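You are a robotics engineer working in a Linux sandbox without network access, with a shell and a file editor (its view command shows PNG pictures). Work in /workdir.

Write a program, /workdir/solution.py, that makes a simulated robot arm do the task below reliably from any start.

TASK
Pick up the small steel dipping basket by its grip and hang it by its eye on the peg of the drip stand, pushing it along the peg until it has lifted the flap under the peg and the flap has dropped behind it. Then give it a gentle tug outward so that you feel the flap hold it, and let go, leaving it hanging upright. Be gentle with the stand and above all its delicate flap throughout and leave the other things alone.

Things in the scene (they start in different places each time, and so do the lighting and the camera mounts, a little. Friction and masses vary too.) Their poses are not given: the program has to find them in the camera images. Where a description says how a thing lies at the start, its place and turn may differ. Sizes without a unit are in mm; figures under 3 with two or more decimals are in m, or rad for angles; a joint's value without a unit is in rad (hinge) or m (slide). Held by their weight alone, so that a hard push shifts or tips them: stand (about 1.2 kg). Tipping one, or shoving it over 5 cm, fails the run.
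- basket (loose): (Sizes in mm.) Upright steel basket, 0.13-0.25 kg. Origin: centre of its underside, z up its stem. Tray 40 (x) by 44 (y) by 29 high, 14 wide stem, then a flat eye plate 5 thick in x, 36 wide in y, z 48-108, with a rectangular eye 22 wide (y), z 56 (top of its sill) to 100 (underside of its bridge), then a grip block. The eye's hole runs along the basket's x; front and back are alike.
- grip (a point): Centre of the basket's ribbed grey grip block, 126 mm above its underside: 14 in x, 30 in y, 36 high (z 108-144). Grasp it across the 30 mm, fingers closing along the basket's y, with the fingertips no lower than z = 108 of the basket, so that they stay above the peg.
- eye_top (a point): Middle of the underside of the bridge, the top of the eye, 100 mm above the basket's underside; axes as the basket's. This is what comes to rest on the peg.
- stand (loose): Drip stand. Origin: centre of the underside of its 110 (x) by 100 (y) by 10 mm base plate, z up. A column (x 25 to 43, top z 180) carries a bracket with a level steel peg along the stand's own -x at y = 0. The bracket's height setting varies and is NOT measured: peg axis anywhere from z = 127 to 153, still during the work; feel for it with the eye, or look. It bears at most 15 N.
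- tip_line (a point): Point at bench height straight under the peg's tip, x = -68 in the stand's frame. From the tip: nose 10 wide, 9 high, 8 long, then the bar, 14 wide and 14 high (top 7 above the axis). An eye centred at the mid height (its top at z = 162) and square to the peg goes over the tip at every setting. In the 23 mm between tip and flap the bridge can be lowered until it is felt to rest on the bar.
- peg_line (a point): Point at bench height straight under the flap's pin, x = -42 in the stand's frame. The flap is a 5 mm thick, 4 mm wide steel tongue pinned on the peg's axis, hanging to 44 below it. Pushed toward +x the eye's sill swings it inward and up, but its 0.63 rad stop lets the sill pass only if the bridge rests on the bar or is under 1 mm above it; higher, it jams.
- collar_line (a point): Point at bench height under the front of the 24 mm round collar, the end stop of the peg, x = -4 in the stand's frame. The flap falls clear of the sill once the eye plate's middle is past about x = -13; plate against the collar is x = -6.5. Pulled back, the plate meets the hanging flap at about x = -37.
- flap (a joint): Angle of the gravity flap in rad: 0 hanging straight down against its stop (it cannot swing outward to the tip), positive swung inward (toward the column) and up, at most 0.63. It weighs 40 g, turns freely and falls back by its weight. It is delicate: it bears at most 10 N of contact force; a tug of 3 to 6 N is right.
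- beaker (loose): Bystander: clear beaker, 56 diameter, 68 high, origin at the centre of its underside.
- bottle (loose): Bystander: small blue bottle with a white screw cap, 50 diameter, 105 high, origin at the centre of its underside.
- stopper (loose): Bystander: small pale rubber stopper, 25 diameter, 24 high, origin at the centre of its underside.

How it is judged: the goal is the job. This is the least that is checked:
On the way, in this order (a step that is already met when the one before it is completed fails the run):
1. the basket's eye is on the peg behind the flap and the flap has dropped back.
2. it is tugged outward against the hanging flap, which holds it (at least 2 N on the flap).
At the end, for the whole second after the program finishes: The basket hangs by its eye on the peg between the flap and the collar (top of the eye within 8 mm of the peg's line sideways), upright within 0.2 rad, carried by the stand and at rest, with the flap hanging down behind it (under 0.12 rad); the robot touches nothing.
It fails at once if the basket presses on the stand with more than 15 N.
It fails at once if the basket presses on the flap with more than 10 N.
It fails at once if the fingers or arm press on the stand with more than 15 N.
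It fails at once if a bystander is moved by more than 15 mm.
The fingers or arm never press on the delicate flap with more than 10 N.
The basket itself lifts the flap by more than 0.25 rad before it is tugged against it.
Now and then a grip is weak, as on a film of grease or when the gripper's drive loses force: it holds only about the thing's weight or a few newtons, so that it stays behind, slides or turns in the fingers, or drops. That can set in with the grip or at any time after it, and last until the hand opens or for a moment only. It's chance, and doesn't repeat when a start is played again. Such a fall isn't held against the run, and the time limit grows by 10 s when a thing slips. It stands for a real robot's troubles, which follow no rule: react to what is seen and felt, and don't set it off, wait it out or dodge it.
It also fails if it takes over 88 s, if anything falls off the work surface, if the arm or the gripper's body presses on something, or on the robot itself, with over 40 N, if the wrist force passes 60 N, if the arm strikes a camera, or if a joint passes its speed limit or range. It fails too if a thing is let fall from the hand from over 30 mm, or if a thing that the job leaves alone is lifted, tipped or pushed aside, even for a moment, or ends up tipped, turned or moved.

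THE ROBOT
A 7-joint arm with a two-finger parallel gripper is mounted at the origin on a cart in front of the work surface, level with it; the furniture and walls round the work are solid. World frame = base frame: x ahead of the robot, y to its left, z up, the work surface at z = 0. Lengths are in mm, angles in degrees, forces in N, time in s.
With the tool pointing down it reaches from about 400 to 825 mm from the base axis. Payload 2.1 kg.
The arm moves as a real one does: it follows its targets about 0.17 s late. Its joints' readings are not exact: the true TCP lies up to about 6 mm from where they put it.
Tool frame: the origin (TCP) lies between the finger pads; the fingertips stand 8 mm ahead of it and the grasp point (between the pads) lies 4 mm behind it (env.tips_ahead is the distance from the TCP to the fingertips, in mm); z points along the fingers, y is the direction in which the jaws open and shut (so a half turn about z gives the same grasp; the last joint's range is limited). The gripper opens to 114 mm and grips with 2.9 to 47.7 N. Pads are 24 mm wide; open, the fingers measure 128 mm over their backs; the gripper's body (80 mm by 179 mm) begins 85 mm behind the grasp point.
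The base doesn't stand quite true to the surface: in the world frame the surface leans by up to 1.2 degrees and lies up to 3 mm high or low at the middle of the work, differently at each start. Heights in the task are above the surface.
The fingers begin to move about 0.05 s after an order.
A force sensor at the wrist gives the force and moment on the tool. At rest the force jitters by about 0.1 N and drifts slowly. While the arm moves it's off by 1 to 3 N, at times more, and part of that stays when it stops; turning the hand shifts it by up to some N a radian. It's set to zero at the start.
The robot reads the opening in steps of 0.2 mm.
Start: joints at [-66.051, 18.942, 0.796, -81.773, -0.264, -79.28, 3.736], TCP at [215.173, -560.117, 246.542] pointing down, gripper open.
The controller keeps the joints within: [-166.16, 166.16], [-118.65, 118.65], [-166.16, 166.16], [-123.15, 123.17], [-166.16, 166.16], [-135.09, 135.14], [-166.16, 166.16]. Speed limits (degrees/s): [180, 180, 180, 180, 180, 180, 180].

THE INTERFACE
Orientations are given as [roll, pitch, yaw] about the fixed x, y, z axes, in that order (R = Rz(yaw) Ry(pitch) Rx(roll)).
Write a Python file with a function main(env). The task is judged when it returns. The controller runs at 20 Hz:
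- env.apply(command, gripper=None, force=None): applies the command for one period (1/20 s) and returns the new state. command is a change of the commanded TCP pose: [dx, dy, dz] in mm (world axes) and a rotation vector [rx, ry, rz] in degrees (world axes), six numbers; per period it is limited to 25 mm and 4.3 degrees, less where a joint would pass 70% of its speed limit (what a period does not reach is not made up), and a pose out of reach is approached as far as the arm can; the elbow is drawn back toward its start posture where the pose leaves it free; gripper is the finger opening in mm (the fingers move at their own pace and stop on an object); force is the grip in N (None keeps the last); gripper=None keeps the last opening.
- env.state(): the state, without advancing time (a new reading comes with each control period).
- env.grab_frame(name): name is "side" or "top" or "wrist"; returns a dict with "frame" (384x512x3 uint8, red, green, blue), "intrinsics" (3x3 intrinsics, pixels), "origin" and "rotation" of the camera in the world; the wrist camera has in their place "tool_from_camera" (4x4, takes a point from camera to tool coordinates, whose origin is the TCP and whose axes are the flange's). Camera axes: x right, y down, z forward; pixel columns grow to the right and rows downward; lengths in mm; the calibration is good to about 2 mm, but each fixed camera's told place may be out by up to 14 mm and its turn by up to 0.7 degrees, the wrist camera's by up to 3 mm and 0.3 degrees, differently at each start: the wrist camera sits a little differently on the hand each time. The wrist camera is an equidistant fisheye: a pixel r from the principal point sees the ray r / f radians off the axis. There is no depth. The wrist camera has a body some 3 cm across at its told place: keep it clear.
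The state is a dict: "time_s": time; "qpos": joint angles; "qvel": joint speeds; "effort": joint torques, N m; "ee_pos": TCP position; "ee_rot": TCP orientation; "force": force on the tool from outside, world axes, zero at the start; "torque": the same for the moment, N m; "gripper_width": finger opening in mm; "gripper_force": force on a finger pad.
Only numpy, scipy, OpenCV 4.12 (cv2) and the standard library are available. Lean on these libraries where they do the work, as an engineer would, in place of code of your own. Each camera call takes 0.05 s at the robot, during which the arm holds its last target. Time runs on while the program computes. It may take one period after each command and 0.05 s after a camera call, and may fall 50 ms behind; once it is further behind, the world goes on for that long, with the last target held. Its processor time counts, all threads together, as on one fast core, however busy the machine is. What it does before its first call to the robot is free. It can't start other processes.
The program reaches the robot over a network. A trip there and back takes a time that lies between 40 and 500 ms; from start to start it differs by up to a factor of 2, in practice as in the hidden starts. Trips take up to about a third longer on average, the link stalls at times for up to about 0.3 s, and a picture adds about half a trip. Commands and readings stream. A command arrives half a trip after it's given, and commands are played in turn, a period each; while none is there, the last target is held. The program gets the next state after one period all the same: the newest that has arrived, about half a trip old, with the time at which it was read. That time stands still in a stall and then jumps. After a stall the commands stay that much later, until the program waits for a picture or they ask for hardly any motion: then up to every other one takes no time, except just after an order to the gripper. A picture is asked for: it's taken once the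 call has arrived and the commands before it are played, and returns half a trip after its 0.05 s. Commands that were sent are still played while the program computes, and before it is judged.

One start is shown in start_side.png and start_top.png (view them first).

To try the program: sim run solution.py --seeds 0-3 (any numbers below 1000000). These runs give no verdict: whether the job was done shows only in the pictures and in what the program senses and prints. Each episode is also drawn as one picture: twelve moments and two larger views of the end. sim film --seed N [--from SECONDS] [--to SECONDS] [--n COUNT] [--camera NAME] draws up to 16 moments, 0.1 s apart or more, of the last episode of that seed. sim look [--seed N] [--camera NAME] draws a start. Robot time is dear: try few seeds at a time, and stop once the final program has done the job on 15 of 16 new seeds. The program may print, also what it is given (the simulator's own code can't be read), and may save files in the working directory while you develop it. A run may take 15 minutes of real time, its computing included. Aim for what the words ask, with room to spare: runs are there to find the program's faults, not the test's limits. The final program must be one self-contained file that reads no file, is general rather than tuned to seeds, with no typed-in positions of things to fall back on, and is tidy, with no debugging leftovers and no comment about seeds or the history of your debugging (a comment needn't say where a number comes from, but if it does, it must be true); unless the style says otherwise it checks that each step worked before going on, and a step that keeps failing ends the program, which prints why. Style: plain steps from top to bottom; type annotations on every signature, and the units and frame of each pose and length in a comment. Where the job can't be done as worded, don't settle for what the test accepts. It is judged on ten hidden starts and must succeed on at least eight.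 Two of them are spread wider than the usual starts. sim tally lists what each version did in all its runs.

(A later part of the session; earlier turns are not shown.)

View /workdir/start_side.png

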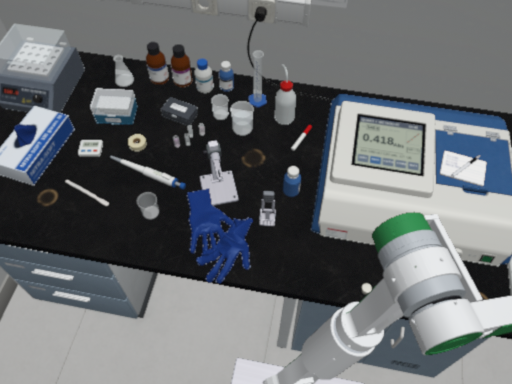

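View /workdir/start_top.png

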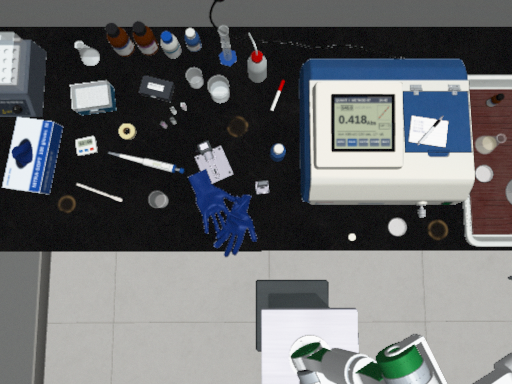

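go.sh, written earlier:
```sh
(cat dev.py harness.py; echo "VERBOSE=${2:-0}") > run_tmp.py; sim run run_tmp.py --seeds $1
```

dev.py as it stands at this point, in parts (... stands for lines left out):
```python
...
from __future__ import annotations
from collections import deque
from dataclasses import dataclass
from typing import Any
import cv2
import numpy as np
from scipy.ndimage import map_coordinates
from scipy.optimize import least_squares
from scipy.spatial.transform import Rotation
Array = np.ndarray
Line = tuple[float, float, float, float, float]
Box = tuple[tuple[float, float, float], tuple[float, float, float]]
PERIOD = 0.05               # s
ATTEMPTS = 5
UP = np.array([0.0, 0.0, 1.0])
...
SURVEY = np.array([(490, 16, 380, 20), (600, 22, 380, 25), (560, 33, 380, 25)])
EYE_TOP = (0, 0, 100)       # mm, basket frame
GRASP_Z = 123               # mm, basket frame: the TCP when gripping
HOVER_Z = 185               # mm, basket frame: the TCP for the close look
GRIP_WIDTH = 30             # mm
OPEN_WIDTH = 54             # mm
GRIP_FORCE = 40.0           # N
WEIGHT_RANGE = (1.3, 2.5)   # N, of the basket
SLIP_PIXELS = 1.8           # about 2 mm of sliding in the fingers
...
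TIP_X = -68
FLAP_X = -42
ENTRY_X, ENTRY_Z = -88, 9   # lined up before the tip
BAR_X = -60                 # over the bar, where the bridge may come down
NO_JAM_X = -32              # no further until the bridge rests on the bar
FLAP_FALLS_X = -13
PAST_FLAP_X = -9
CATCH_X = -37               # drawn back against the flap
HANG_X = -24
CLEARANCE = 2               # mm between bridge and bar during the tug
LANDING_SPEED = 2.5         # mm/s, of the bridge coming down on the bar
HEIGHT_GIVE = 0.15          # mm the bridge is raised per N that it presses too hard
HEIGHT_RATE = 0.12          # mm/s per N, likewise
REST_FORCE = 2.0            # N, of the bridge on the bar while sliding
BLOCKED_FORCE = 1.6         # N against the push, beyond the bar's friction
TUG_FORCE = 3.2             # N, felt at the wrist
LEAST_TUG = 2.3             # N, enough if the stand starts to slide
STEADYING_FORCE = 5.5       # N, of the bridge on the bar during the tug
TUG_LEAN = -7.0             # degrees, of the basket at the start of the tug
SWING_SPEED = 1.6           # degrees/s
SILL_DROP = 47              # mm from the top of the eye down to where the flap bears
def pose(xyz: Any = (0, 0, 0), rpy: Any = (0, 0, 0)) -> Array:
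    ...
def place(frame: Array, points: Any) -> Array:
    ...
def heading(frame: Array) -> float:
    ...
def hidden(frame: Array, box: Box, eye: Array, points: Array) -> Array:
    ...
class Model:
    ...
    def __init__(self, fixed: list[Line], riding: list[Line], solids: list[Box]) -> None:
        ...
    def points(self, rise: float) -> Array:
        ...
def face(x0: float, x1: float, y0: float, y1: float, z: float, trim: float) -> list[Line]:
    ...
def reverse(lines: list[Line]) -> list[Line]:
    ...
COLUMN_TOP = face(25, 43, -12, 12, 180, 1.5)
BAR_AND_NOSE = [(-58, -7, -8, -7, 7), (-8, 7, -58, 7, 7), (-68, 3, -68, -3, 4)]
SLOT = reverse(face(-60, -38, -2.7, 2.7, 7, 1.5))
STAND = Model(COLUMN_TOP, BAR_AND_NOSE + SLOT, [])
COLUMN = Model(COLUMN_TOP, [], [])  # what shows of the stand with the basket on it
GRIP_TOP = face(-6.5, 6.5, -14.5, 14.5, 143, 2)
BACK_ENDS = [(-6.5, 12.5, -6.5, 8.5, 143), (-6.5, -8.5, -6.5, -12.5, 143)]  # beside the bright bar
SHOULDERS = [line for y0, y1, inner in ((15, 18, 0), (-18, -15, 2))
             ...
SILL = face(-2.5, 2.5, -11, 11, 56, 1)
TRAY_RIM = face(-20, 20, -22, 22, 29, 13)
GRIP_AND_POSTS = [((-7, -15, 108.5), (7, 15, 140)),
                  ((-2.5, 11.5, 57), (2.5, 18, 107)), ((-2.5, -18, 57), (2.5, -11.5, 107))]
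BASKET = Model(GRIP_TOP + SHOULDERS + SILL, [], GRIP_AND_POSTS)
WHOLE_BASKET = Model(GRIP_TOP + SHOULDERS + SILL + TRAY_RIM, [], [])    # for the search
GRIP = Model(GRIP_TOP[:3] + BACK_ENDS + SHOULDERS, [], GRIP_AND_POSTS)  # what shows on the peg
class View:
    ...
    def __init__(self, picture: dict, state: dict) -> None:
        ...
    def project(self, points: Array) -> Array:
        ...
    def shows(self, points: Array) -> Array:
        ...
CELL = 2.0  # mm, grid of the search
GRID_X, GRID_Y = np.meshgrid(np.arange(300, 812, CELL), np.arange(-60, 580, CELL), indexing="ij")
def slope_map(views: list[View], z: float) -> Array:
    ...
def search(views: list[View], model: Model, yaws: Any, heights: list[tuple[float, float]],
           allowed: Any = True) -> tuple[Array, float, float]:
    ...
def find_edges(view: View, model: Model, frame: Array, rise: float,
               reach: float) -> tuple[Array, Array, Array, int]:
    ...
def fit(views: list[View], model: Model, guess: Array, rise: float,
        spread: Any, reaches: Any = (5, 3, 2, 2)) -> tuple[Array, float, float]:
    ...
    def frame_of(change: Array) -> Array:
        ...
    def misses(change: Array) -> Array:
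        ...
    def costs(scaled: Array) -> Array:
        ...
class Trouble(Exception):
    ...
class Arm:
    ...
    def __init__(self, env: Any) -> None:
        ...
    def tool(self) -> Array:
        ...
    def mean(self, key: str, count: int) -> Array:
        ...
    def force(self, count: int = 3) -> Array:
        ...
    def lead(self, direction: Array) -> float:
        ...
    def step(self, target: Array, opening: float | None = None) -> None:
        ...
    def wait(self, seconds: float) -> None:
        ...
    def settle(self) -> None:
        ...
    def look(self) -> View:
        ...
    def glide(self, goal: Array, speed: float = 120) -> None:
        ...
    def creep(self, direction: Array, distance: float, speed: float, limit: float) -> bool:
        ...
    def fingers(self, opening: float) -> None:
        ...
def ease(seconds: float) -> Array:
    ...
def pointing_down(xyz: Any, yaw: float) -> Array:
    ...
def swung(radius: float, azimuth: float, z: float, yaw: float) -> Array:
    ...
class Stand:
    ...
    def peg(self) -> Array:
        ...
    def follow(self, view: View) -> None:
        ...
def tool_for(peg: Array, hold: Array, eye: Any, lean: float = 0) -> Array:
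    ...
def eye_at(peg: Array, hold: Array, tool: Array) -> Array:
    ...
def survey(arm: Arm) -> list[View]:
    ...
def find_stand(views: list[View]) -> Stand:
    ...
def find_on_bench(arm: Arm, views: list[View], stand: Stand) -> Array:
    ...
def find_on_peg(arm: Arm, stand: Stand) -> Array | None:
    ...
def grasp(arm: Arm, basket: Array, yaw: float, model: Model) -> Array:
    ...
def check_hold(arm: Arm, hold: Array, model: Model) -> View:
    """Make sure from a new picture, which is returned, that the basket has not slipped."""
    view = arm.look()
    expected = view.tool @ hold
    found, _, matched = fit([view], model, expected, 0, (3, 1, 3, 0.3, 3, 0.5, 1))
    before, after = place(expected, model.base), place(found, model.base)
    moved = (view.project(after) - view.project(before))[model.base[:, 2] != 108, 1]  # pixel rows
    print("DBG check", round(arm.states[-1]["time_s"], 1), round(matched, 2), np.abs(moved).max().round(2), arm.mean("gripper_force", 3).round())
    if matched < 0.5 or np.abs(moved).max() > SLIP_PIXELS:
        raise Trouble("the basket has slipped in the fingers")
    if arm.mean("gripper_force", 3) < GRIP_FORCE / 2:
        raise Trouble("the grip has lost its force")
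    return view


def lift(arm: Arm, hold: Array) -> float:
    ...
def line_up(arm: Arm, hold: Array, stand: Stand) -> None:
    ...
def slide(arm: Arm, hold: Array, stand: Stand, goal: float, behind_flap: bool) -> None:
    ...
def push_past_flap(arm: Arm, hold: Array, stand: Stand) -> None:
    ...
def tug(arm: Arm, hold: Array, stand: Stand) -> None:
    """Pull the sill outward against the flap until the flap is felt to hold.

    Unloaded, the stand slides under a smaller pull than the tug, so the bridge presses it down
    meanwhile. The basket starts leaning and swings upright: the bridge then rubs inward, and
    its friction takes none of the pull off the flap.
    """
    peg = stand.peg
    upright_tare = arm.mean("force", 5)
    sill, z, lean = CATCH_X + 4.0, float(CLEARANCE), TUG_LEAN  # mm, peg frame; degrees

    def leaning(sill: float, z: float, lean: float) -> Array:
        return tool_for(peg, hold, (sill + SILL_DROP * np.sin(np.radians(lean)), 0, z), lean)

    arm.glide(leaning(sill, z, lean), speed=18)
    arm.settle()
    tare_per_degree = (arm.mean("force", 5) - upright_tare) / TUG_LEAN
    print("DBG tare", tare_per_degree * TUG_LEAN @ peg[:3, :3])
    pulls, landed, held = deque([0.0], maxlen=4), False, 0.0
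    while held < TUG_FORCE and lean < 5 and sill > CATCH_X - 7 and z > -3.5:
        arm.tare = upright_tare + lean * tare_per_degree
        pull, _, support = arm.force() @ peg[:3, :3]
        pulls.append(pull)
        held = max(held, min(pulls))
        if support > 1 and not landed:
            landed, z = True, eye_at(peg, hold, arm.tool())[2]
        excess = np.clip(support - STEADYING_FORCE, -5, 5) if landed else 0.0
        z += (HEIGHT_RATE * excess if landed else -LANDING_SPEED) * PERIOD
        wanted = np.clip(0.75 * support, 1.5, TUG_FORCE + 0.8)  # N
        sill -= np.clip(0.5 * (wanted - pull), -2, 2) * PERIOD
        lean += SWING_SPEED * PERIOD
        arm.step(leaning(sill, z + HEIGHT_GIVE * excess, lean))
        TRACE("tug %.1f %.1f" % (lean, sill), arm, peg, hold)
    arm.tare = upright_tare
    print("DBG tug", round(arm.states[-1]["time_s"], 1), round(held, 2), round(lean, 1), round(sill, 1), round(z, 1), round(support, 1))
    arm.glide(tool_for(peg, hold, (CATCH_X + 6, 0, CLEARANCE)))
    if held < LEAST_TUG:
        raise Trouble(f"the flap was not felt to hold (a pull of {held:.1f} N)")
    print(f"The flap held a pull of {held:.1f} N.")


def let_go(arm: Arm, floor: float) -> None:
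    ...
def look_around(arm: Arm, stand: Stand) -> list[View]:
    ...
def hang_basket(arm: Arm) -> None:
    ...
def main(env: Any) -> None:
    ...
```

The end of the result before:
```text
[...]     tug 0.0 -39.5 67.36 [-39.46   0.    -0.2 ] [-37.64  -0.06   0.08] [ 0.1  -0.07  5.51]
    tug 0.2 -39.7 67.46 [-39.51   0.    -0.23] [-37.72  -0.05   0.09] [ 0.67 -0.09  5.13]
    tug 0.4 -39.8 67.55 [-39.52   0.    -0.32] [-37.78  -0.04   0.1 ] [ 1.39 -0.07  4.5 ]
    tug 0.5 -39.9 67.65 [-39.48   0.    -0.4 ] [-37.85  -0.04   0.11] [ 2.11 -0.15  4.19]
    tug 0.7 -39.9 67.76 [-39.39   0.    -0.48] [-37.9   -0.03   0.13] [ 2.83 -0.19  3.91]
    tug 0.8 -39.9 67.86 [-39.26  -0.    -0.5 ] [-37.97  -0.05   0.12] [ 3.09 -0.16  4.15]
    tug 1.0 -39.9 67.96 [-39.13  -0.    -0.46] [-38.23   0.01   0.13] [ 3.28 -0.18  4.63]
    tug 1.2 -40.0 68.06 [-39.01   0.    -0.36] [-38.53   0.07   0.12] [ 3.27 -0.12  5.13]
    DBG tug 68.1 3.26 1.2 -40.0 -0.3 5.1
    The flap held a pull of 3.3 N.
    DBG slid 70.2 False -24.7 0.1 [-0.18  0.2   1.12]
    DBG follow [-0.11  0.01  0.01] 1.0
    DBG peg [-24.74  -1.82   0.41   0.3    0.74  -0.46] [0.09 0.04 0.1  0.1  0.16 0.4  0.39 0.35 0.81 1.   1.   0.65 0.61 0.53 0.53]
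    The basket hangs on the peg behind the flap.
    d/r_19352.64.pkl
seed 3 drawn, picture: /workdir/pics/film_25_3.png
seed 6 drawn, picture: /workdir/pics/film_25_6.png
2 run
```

```bash
cd /workdir; cat > ed.py <<'E'
s=open('dev.py').read()
def rep(a,b):
    global s
    assert a in s,a
    s=s.replace(a,b)
def between(a,b,new):
    global s
    i=s.index(a); j=s.index(b,i); s=s[:i]+new+s[j:]
def save(): open('dev.py','w').write(s)
E
python3 - <<'E'
from ed import *
rep('upright_tare = arm.mean("force", 5)','upright_tare = arm.tare')
rep('arm.mean("gripper_force", 3) < GRIP_FORCE / 2','arm.mean("gripper_force", 3) < 0.8 * GRIP_FORCE')
rep("pulls, landed, held = deque([0.0], maxlen=4), False, 0.0","pulls, held, bar_z = deque([0.0], maxlen=4), 0.0, None  # N, N, mm in the peg frame")
rep(" and z > -3.5:"," and z > -6:")
between("        if support > 1 and not landed:","        wanted =",'''        real_z = eye_at(peg, hold, arm.tool())[2]
        if bar_z is None and support > 1:
            bar_z = z = real_z
        if bar_z is None:
            excess, z = 0.0, z - LANDING_SPEED * PERIOD
        elif real_z > bar_z - 1.5:
            excess = np.clip(support - STEADYING_FORCE, -5, 5)
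            z += HEIGHT_RATE * excess * PERIOD
        else:
            break  # the fingers are sliding down the grip
''')
rep("arm.glide(tool_for(peg, hold, (CATCH_X + 6, 0, CLEARANCE)))","arm.glide(tool_for(peg, hold, (CATCH_X + 6, 0, CLEARANCE)), speed=12)")
save()
E
sh go.sh 40-47 | cut -c1-150 | grep -v drawn
```

```text
seed 40: ran (70.0 s, 1.38 s of it while the program computed)
  peaks (forces smoothed over 0.04 s; joint_speed as a share of its limit): {'wrist_N': 5.45, 'joint_speed': 0.41}
  printed:
    DBG bench [448.61  63.65   2.31   0.88   0.79 101.69] 0.8412698412698413
    DBG hold [ 0.06 -0.51 22.91  0.85 -0.46 -0.03] 1.0 -0.17846547714931704 114.91877583954135
    DBG check 19.5 1.0 0.19 31.0
    At 19.5 s the grip has lost its force; setting it down.
    DBG bench [449.34  63.75   1.94   0.99   0.84 101.84] 0.8571428571428571
    DBG hold [-0.04 -1.16 22.82  1.05 -0.46 -0.  ] 1.0 -0.08107824846454742 114.83610494303261
    DBG check 36.9 1.0 0.04 40.0
    DBG weight [-0.31 -0.19 -1.96]
    DBG check 42.5 1.0 0.3 40.0
    DBG lineup [657.61 289.63  -4.81  -0.16   0.1   21.11] 149.5 0.68 [-89.79  -0.54   9.92]
    DBG slid 55.4 False -9.8 -2.4 [-0.31 -0.4   1.27]
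    DBG check 56.1 0.8 0.14 40.0
    DBG follow [-1.92  0.4   0.01] 0.9166666666666666
    DBG tare [-0.11  0.05 -0.12]
    DBG tug 63.3 3.25 0.3 -38.8 -0.0 4.4
    The flap held a pull of 3.2 N.
    DBG slid 65.4 False -24.7 0.3 [-0.15  0.11  1.53]
    DBG follow [ 0.5  -0.05  0.01] 1.0
    DBG peg [-25.1   -0.08  -0.59   0.13   0.09  -0.09] [0.25 0.28 0.19 0.19 0.29 0.39 0.3  0.26 0.9  1.   0.87 0.67 0.5  0.47 0.37]
    The basket hangs on the peg behind the flap.
    d/r_19649.37.pkl
seed 41: ran (51.68 s, 0.76 s of it while the program computed)
  peaks (forces smoothed over 0.04 s; joint_speed as a share of its limit): {'wrist_N': 5.64, 'joint_speed': 0.36}
  printed:
    DBG bench [520.21 197.23   5.65  -0.34   1.24  77.59] 0.9047619047619048
    DBG hold [-0.2   0.89 22.97 -0.4  -1.64  0.05] 1.0 -0.22421893744930219 114.97771409219548
    DBG check 19.7 0.98 0.34 40.0
    DBG weight [ 0.3   0.02 -2.13]
    DBG check 23.4 1.0 0.4 40.0
    DBG lineup [656.34 317.5    0.09  -0.27   0.13  45.45] 152.5 0.69 [-90.67  -0.69  10.6 ]
    DBG slid 36.3 False -9.6 0.3 [-0.49  0.16  1.62]
    DBG check 37.1 1.0 0.37 40.0
    DBG follow [-0.07  0.66  0.01] 1.0
    DBG tare [ 0.28 -0.12 -0.09]
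    DBG tug 44.6 3.21 0.7 -39.1 -0.2 5.2
    The flap held a pull of 3.2 N.
    DBG slid 46.8 False -24.6 0.1 [-0.51  0.28  1.32]
    DBG follow [-0.96  0.07  0.01] 1.0
    DBG peg [-24.22  -0.56  -1.42  -0.74   1.63   0.23] [0.14 0.14 0.03 0.1  0.16 0.26 0.29 0.29 0.13 0.74 1.   0.87 0.61 0.3  0.48]
    The basket hangs on the peg behind the flap.
    d/r_19616.10.pkl
seed 42: ran (51.59 s, 1.6 s of it while the program computed)
  peaks (forces smoothed over 0.04 s; joint_speed as a share of its limit): {'wrist_N': 6.1, 'joint_speed': 0.2}
  printed:
    DBG bench [518.69 175.09   2.74   0.38   0.36  25.08] 0.8888888888888888
    DBG hold [ 0.26 -0.23 22.76  0.38  0.11 -0.02] 1.0 -0.23068059675753846 114.76351934802986
    DBG check 19.6 1.0 0.02 40.0
    DBG weight [ 0.01  0.09 -1.89]
    DBG check 22.6 1.0 0.16 40.0
    DBG lineup [582.32 315.22   4.09   0.32  -0.52  41.16] 130.0 0.77 [-88.23  -0.27  11.25]
    DBG slid 35.7 False -9.5 0.4 [-0.46  0.14  2.26]
    DBG check 36.5 0.8 0.27 40.0
    DBG follow [-0.29  0.44 -0.01] 1.0
    DBG tare [ 1.04 -0.06  0.13]
    DBG tug 44.4 3.33 1.0 -38.9 -0.7 4.9
    The flap held a pull of 3.3 N.
    DBG slid 46.5 False -24.6 -0.1 [-0.34 -0.07  1.85]
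    DBG follow [-0.51 -0.05 -0.  ] 0.9444444444444444
    DBG peg [-24.41  -0.16  -1.     0.2   -0.25   0.02] [0.04 0.16 0.13 0.23 0.26 0.32 0.32 0.23 0.83 1.   1.   0.63 0.53 0.43 0.37]
    The basket hangs on the peg behind the flap.
    d/r_19618.88.pkl
seed 43: ran (56.91 s, 1.22 s of it while the program computed)
  peaks (forces smoothed over 0.04 s; joint_speed as a share of its limit): {'wrist_N': 6.31, 'joint_speed': 0.3}
  printed:
    DBG bench [441.73  10.26   4.57  -0.14   0.09 -38.7 ] 0.9047619047619048
    DBG hold [ 0.12  1.68 23.7   0.16  0.53 -0.24] 1.0 0.030183079102202665 115.69096401523343
    DBG check 21.4 1.0 0.08 40.0
    DBG weight [ 0.01 -0.43 -2.52]
    DBG check 25.6 1.0 0.08 40.0
    DBG lineup [638.32 187.39   3.53  -0.51   0.12  45.58] 141.1 0.71 [-89.98  -0.9   10.14]
    DBG slid 38.4 False -9.5 1.3 [-0.16 -0.01  2.15]
    DBG check 39.1 1.0 0.25 40.0
    DBG follow [-0.15  0.96 -0.01] 1.0
    DBG tare [ 0.43  0.09 -0.09]
    DBG tug 47.2 3.24 1.6 -39.9 -0.3 5.0
    The flap held a pull of 3.2 N.
    DBG slid 50.4 False -24.8 0.1 [-0.09  0.12  0.08]
    DBG follow [-0.68 -0.25 -0.01] 1.0
    DBG peg [-23.81   0.85  -0.15  -0.79  -0.23   0.19] [0.   0.   0.   0.16 0.16 0.29 0.26 0.26 0.84 0.97 1.   0.68 0.39 0.28 0.28]
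    The basket hangs on the peg behind the flap.
    d/r_19628.85.pkl
seed 44: ran (51.78 s, 1.0 s of it while the program computed)
  peaks (forces smoothed over 0.04 s; joint_speed as a share of its limit): {'wrist_N': 5.9, 'joint_speed': 0.33}
  printed:
    DBG bench [392.09 192.     0.75  -0.4    1.47  80.5 ] 0.9841269841269841
    DBG hold [ 0.07 -0.06 23.58 -0.47 -1.41 -0.1 ] 1.0 -0.45399730400026944 115.57681585590277
    DBG check 18.9 1.0 0.1 40.0
    DBG weight [ 0.07  0.14 -2.46]
    DBG check 22.9 1.0 0.18 40.0
    DBG lineup [599.35 208.88  -2.37  -0.3    0.4   50.03] 135.8 0.7 [-89.56   0.79   8.79]
    DBG slid 36.1 False -9.6 -0.6 [ 0.11 -0.24  2.05]
    DBG check 36.9 0.8 0.26 40.0
    DBG follow [-0.71  0.36  0.  ] 0.8055555555555556
    DBG tare [-0.07 -0.35 -0.16]
    DBG tug 44.6 3.28 1.1 -39.1 -0.3 6.7
    The flap held a pull of 3.3 N.
    DBG slid 46.8 False -24.8 0.1 [-0.08 -0.21  0.99]
    DBG follow [-1.83  0.03  0.  ] 0.7777777777777778
    DBG peg [-23.05   0.5   -0.88  -0.97   0.47   0.04] [0.   0.   0.   0.03 0.13 0.2  0.26 0.29 0.19 1.   1.   0.87 0.73 0.63 0.45]
    The basket hangs on the peg behind the flap.
    d/r_19708.53.pkl
seed 45: ran (89.68 s, 1.95 s of it while the program computed)
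  peaks (forces smoothed over 0.04 s; joint_speed as a share of its limit): {'wrist_N': 6.11, 'joint_speed': 0.2}
  printed:
    DBG bench [438.25  88.1    5.03   0.19   1.07  44.81] 0.8412698412698413
    DBG hold [-0.64  1.3  24.35  0.59 -0.68 -0.11] 0.9423076923076923 0.4427616426377742 116.34376215569246
    DBG check 20.1 0.94 0.19 40.0
    DBG weight [ 0.05  0.23 -1.6 ]
    DBG check 23.4 0.94 0.16 40.0
    DBG lineup [525.14 236.23  -2.19   0.24   0.39  44.61] 144.6 0.86 [-89.43   0.89   9.5 ]
    DBG slid 36.1 False -9.6 0.9 [-0.31  0.05  1.88]
    DBG check 36.9 0.8 3.29 40.0
    At 36.9 s the basket has slipped in the fingers; setting it down.
    DBG follow [1.69 0.58 0.  ] 0.6944444444444444
    DBG peg [-11.99  -0.22  -1.46   0.04   0.4   -0.14] [0.   0.   0.   0.   0.   0.13 0.19 0.19 0.16 0.29 0.26 0.19 1.   0.87 0.77]
    DBG hold [ 1.86  0.2  22.02  0.02 -0.92 -0.  ] 0.6 -2.082539279124563 113.99274597796929
    DBG slid 45.0 False -9.8 -0.6 [-0.23  0.2   2.27]
    DBG check 45.7 0.8 1.21 25.0
    At 45.7 s the grip has lost its force; setting it down.
    DBG follow [0.01 0.   0.  ] 0.6944444444444444
    DBG peg [-11.55  -0.57  -1.05   0.06   0.23  -0.01] [0.   0.   0.   0.   0.   0.16 0.1  0.16 0.16 0.29 0.29 0.19 1.   0.87 0.68]
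    DBG hold [ 1.9   0.11 22.17  0.06 -0.76 -0.05] 0.6 -2.0907691427283006 114.13963178829972
    DBG slid 50.5 False -9.6 -0.2 [0.14 0.11 1.75]
    DBG check 51.2 0.75 1.18 40.0
    DBG follow [-0.18  0.14  0.01] 0.6666666666666666
    DBG tare [ 0.   -0.01  0.14]
    DBG tug 61.4 0.49 5.0 -42.6 -1.1 3.8
    At 61.9 s the flap was not felt to hold (a pull of 0.5 N); setting it down.
    DBG follow [-2.57 -0.27  0.02] 1.0
    DBG peg [-29.08   0.08  -0.73   0.04   0.01   0.03] [0.   0.   0.16 0.16 0.35 0.35 0.19 0.16 1.   0.83 0.77 0.6  0.43 0.37 0.37]
    DBG hold [ 2.84 -0.1  21.9   0.02 -0.5  -0.28] 0.6 -2.960963893383621 113.87736688336834
    DBG slid 69.2 False -9.7 0.1 [-0.48 -0.13  1.92]
    DBG check 70.0 0.7 1.22 29.0
    At 70.0 s the grip has lost its force; setting it down.
    DBG follow [-0.54  0.11 -0.01] 0.9722222222222222
    DBG peg [-11.34  -1.11  -1.28   0.07   0.47  -0.11] [0.   0.   0.   0.   0.   0.   0.16 0.23 0.23 0.29 0.23 0.19 1.   0.87 0.87]
    DBG hold [ 1.72  0.21 22.13  0.05 -1.   -0.03] 0.6 -1.9668782710120325 114.0996742437805
    DBG slid 74.5 False -9.5 -0.4 [ 0.09 -0.04  2.18]
    DBG check 75.9 0.7 1.15 40.0
    DBG follow [ 0.12 -0.1  -0.  ] 1.0
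    DBG tare [-0.2  -0.27  0.3 ]
    DBG tug 83.0 3.21 0.0 -37.8 -0.4 6.0
    The flap held a pull of 3.2 N.
    DBG slid 85.0 False -24.6 0.1 [-0.26 -0.1   1.22]
    DBG follow [-0.15  0.    0.02] 0.75
    DBG peg [-25.54  -0.49  -0.6    0.2    0.53   0.22] [0.   0.   0.   0.13 0.16 0.35 0.35 0.16 0.23 1.   0.87 0.71 0.6  0.4  0.37]
    d/r_19771.66.pkl
    The basket hangs on the peg behind the flap.
    d/r_19773.89.pkl
seed 46: ran (55.07 s, 0.72 s of it while the program computed)
  peaks (forces smoothed over 0.04 s; joint_speed as a share of its limit): {'wrist_N': 6.87, 'joint_speed': 0.19}
  printed:
    DBG bench [424.35 153.85  -2.29  -0.37   0.46  25.01] 0.873015873015873
    DBG hold [-0.05  1.54 23.32 -0.19  0.02 -0.15] 1.0 0.05641892362920688 115.32534291964429
    DBG check 19.2 1.0 0.07 40.0
    DBG weight [ 0.01 -0.29 -2.53]
    DBG check 23.5 0.87 0.13 40.0
    DBG lineup [690.37 174.55  -0.63  -0.26  -0.15  38.92] 152.7 0.69 [-88.88  -0.4    9.38]
    DBG slid 36.6 False -9.5 -2.3 [-0.13  0.23  1.78]
    DBG check 37.4 1.0 0.25 40.0
    DBG follow [-0.13  0.42  0.01] 1.0
    DBG tare [ 0.4   0.01 -0.16]
    DBG tug 45.6 3.2 2.2 -40.6 -0.1 6.0
    The flap held a pull of 3.2 N.
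    DBG slid 49.0 False -24.6 0.1 [ 0.02  0.08 -0.08]
    DBG follow [-1.66 -0.12  0.01] 1.0
    DBG peg [-21.84   0.59   0.31  -0.55  -0.24   0.15] [0.05 0.05 0.04 0.03 0.19 0.29 0.29 0.26 0.19 0.84 1.   0.87 0.45 0.23 0.31]
    The basket hangs on the peg behind the flap.
    d/r_19721.79.pkl
seed 47: ran (73.46 s, 1.25 s of it while the program computed)
  peaks (forces smoothed over 0.04 s; joint_speed as a share of its limit): {'wrist_N': 5.99, 'joint_speed': 0.44}
  printed:
    DBG bench [543.96 130.92  -3.46  -0.01   1.06  86.24] 0.8387096774193549
    DBG hold [ 0.06  1.32 23.01  0.12 -0.53  0.17] 1.0 -0.20210495925129474 115.0014426822082
    DBG check 20.2 0.52 6.9 3.0
    At 20.2 s the basket has slipped in the fingers; setting it down.
    DBG bench [544.86 131.35  -2.39   0.07   1.14  86.46] 0.873015873015873
    DBG hold [-0.05  1.16 23.85  0.31 -0.59  0.14] 1.0 -0.11667559121428407 115.8426507894808
    DBG check 40.4 1.0 0.06 40.0
    DBG weight [-0.01 -0.1  -1.47]
    DBG check 44.8 1.0 0.18 40.0
    DBG lineup [614.29 245.47  -6.4   -0.07   0.06  22.57] 156.0 0.74 [-89.59  -0.67  10.62]
    DBG slid 57.9 False -9.7 -1.6 [-0.21  0.09  1.74]
    DBG check 58.6 1.0 0.08 40.0
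    DBG follow [-0.86  0.67  0.02] 1.0
    DBG tare [ 0.08 -0.14  0.37]
    DBG tug 66.2 3.32 0.8 -38.7 -0.3 5.0
    The flap held a pull of 3.3 N.
    DBG slid 68.5 False -24.6 0.1 [-0.26 -0.26  1.06]
    DBG follow [-0.75 -0.13  0.02] 1.0
    DBG peg [-23.88   0.48  -0.68  -0.37  -0.3   -0.98] [0.05 0.04 0.06 0.16 0.16 0.26 0.29 0.29 0.2  1.   1.   0.68 0.35 0.37 0.43]
    The basket hangs on the peg behind the flap.
    d/r_19780.24.pkl
8 run
```

```bash
cd /workdir; cat > t8.py <<'E'
import pickle,sys,numpy as np,cv2
sh,log=pickle.load(open(sys.argv[1],'rb'))
idx=[int(i) for i in sys.argv[2].split(',')]
ims=[]
for i in idx:
    im=cv2.resize(sh[i]['frame'][110:310,200:320,::-1],None,fx=4,fy=4,interpolation=2).copy(); cv2.putText(im,'%d %.1f'%(i,sh[i]['state']['time_s']),(5,25),0,.8,(0,0,255),2); ims.append(im)
while len(ims)%4: ims.append(0*ims[0])
cv2.imwrite('v.png',np.vstack([np.hstack(ims[i:i+4]) for i in range(0,len(ims),4)]))
p=None
for c,s in log:
    g=round(s['gripper_force']/3)*3
    if g!=p: print((round(s['time_s'],1),g),end=' ')
    p=g
E
python3 t8.py d/r_19773.89.pkl 4,6,7,8,9,10,14,15
```

View /workdir/v.png

```text
(0.0, 0) (17.7, 39) (39.7, 15) (39.8, 0) (42.5, 39) (42.8, 33) (42.8, 27) (43.2, 24) (46.3, 0) (49.4, 39) (51.9, 33) (52.0, 30) (62.2, 9) (62.2, 0) (65.1, 39) (65.9, 33) (66.0, 30) (70.5, 9) (70.6, 0) (73.5, 39) (85.3, 15) (85.4, 0)
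```

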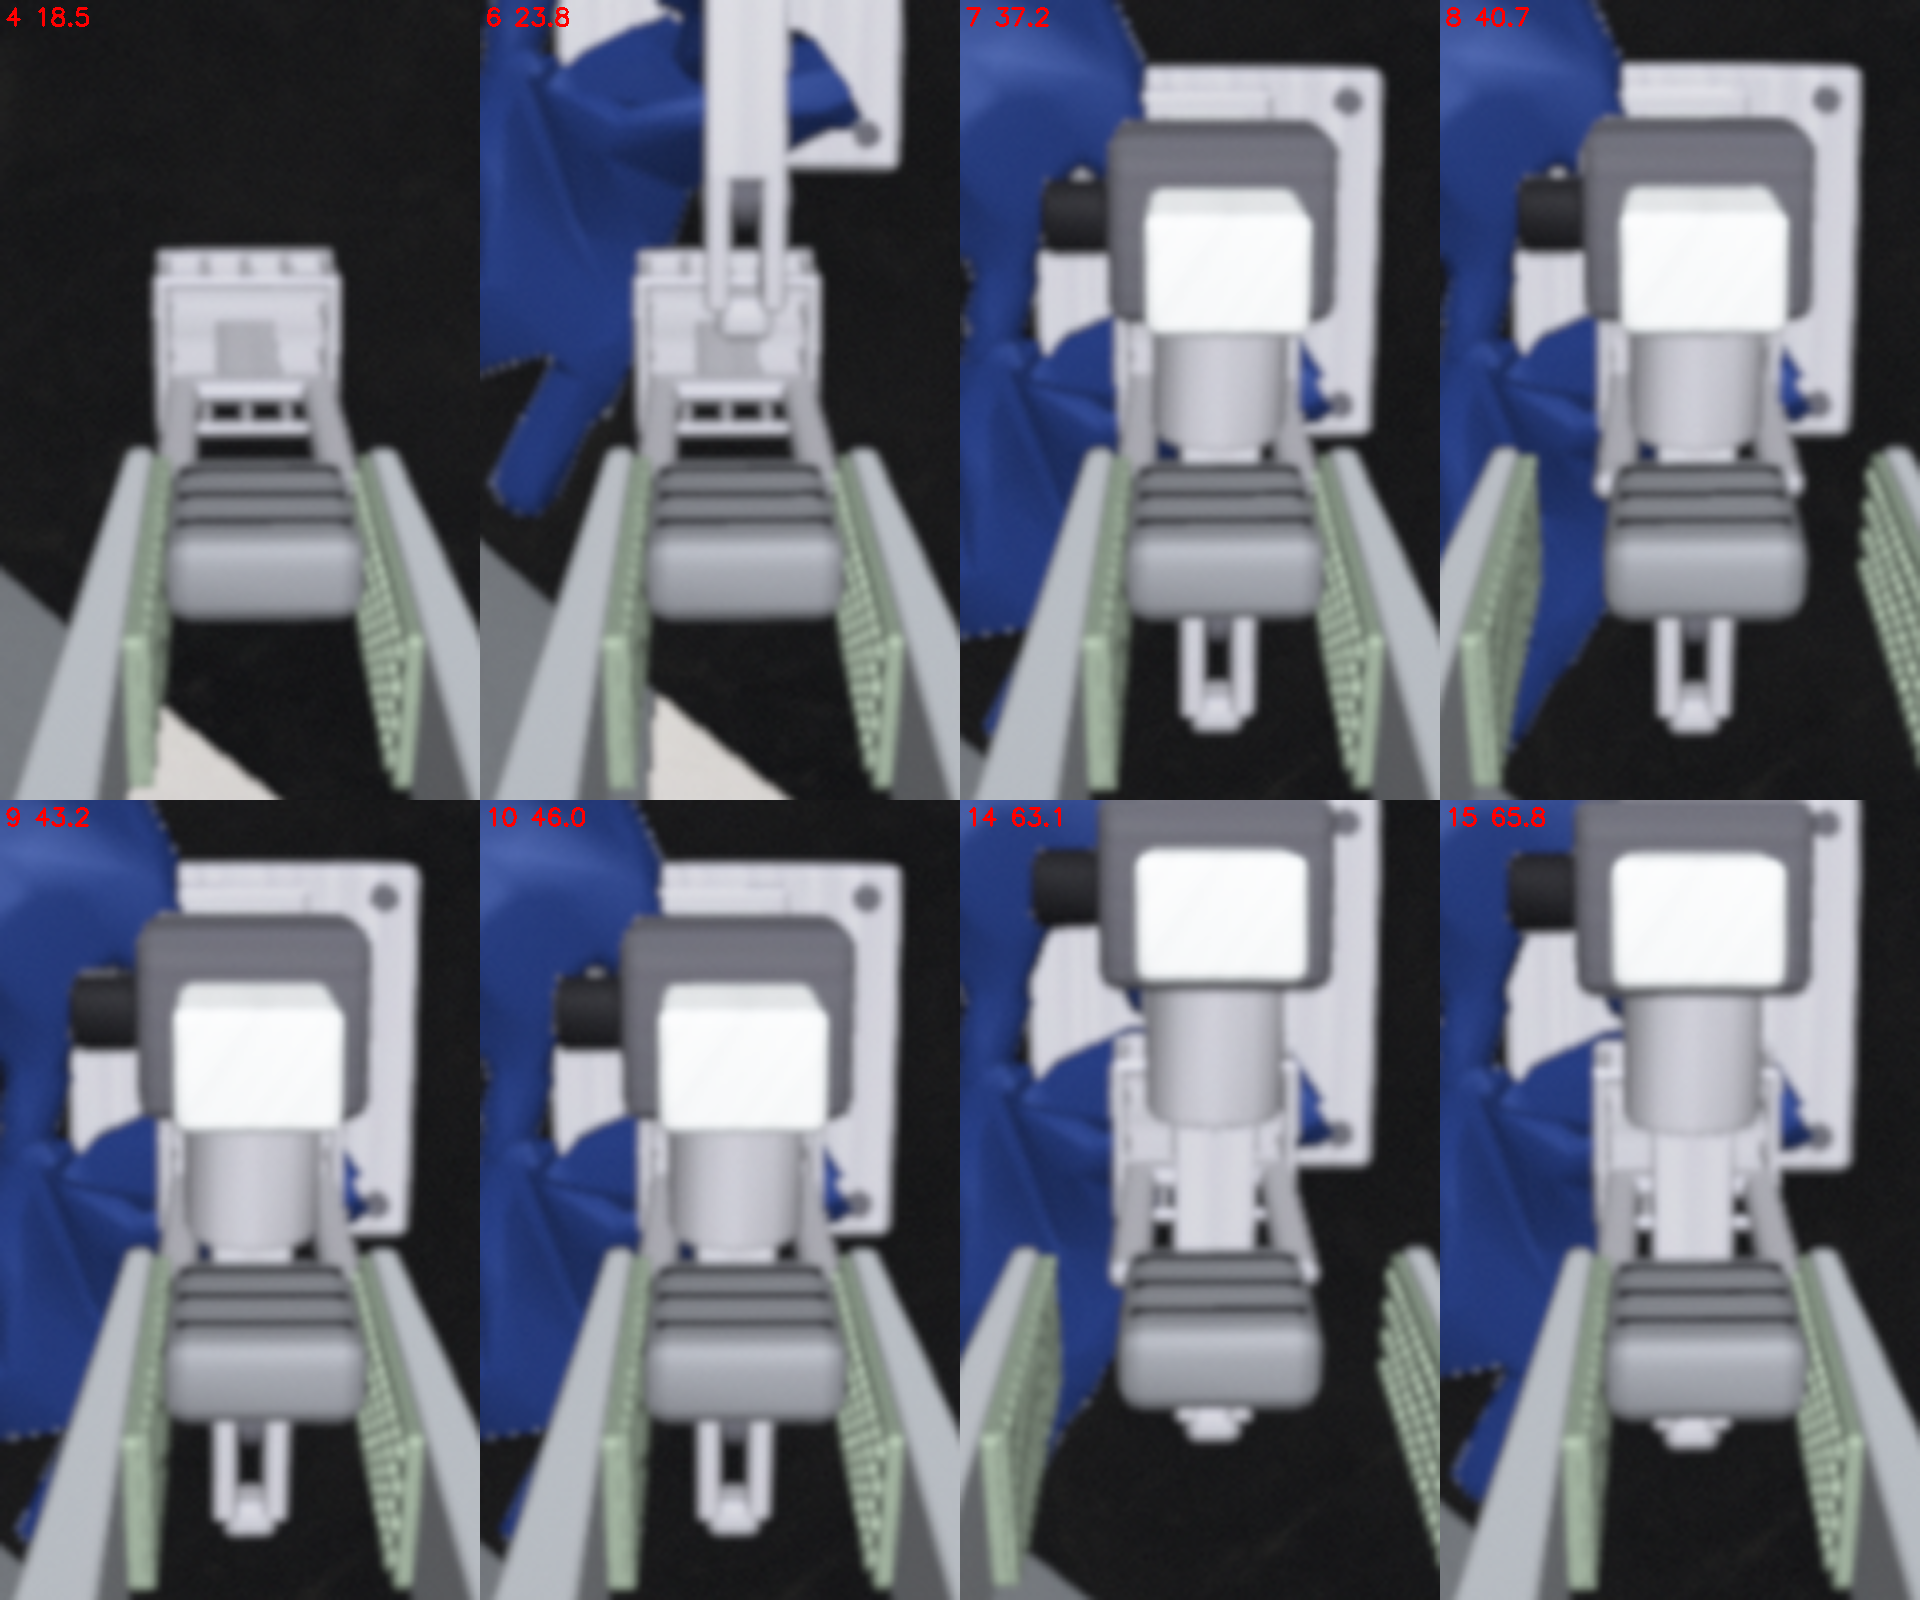

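```bash
cd /workdir; cat > t9.py <<'E'
import pickle,glob
from dev import *
np.set_printoptions(precision=1,suppress=True,linewidth=220)
zs=np.arange(106,143,.25)
for f in sorted(glob.glob('d/r_*'))[1:]:
    sh,log=pickle.load(open(f,'rb')); v=View(sh[4],sh[4]['state'])
    B,_,q=fit([v],BASKET,v.tool@pose((0,0,123),(180,0,0)),0,(3,3,2,.3,1,2,1))
    P=np.array([[(7,y,z) for y in range(-9,10)] for z in zs],float)
    pr=map_coordinates(v.red,v.project(place(B,P)).T[::-1],order=3).mean(0)
    mins=[zs[i] for i in range(4,len(zs)-4) if pr[i]==pr[i-4:i+5].min()]
    print(f,round(q,2),mins,pr[8::8].round())
E
python3 t9.py
```

```text
d/r_18848.35.pkl 1.0 [np.float64(107.25), np.float64(116.75), np.float64(127.25), np.float64(137.25)] [ 33.  35.  49.  68.  69.  74.  92.  98.  96.  77.  74.  96. 102. 100.  80.  75. 101. 117.]
d/r_18940.00.pkl 0.98 [np.float64(116.0), np.float64(126.25), np.float64(136.5)] [ 39.  42.  58.  72.  70.  81.  92.  94.  89.  73.  83.  93.  94.  89.  70.  81.  96. 114.]
d/r_18947.93.pkl 1.0 [np.float64(115.75), np.float64(126.5), np.float64(136.5)] [54. 55. 59. 63. 61. 66. 74. 76. 71. 61. 67. 77. 79. 76. 64. 70. 83. 98.]
d/r_18961.02.pkl 1.0 [np.float64(107.75), np.float64(126.0), np.float64(136.25)] [27. 29. 39. 50. 52. 60. 65. 66. 62. 53. 62. 68. 68. 64. 53. 62. 72. 92.]
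d/r_18962.71.pkl 0.96 [np.float64(108.75), np.float64(116.0), np.float64(126.75), np.float64(136.75)] [ 33.  35.  50.  64.  64.  72.  85.  89.  85.  69.  73.  88.  91.  86.  68.  72.  92. 107.]
d/r_19017.90.pkl 1.0 [np.float64(108.5), np.float64(116.0), np.float64(126.5), np.float64(136.75)] [30. 31. 40. 53. 53. 58. 67. 69. 66. 55. 62. 71. 71. 69. 56. 60. 74. 91.]
d/r_19037.54.pkl 1.0 [np.float64(107.5), np.float64(126.5), np.float64(136.75)] [ 35.  38.  47.  55.  56.  67.  77.  80.  75.  62.  68.  81.  83.  78.  61.  67.  85. 102.]
d/r_19291.97.pkl 0.98 [np.float64(116.0), np.float64(126.5), np.float64(136.5)] [ 39.  42.  57.  72.  71.  79.  91.  94.  89.  73.  82.  93.  94.  90.  71.  80.  95. 112.]
d/r_19352.64.pkl 0.96 [np.float64(108.75), np.float64(116.0), np.float64(126.75), np.float64(136.75)] [ 36.  37.  51.  65.  65.  74.  86.  89.  86.  69.  73.  88.  92.  86.  67.  72.  93. 108.]
d/r_19616.10.pkl 1.0 [np.float64(108.75), np.float64(115.75), np.float64(126.5), np.float64(136.5)] [34. 36. 46. 55. 55. 63. 72. 75. 69. 57. 63. 75. 78. 73. 59. 65. 80. 92.]
d/r_19618.88.pkl 1.0 [np.float64(107.5), np.float64(116.25), np.float64(126.75), np.float64(137.0)] [ 51.  53.  63.  77.  76.  82.  95.  99.  95.  80.  83.  98. 102.  99.  82.  83. 102. 117.]
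d/r_19628.85.pkl 1.0 [np.float64(116.0), np.float64(126.5), np.float64(136.5)] [21. 24. 36. 47. 47. 55. 64. 65. 61. 47. 54. 65. 66. 62. 47. 55. 69. 84.]
d/r_19649.37.pkl 1.0 [np.float64(107.5), np.float64(115.75), np.float64(126.5), np.float64(136.5)] [ 31.  35.  50.  62.  61.  71.  81.  83.  78.  61.  70.  84.  87.  83.  64.  71.  90. 107.]
d/r_19708.53.pkl 1.0 [np.float64(116.25), np.float64(126.5), np.float64(136.75)] [44. 47. 54. 61. 57. 63. 75. 79. 74. 59. 64. 77. 80. 75. 59. 63. 80. 93.]
d/r_19721.79.pkl 1.0 [np.float64(107.5), np.float64(115.75), np.float64(126.0), np.float64(136.5)] [48. 50. 58. 65. 64. 72. 77. 78. 73. 64. 71. 78. 79. 75. 62. 69. 81. 95.]
d/r_19771.66.pkl 0.96 [np.float64(107.75), np.float64(116.75), np.float64(127.5), np.float64(137.5)] [ 25.  28.  51.  80.  86.  92. 116. 126. 122. 100.  89. 116. 129. 126. 101.  89. 122. 139.]
d/r_19773.89.pkl 0.96 [np.float64(107.75), np.float64(116.75), np.float64(127.5), np.float64(137.5)] [ 25.  28.  51.  80.  86.  92. 116. 126. 122. 100.  89. 116. 129. 126. 101.  89. 122. 139.]
d/r_19780.24.pkl 1.0 [np.float64(107.75), np.float64(115.5), np.float64(126.5), np.float64(136.5)] [ 29.  32.  44.  53.  54.  66.  77.  80.  76.  60.  67.  80.  82.  76.  58.  67.  85. 101.]
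```

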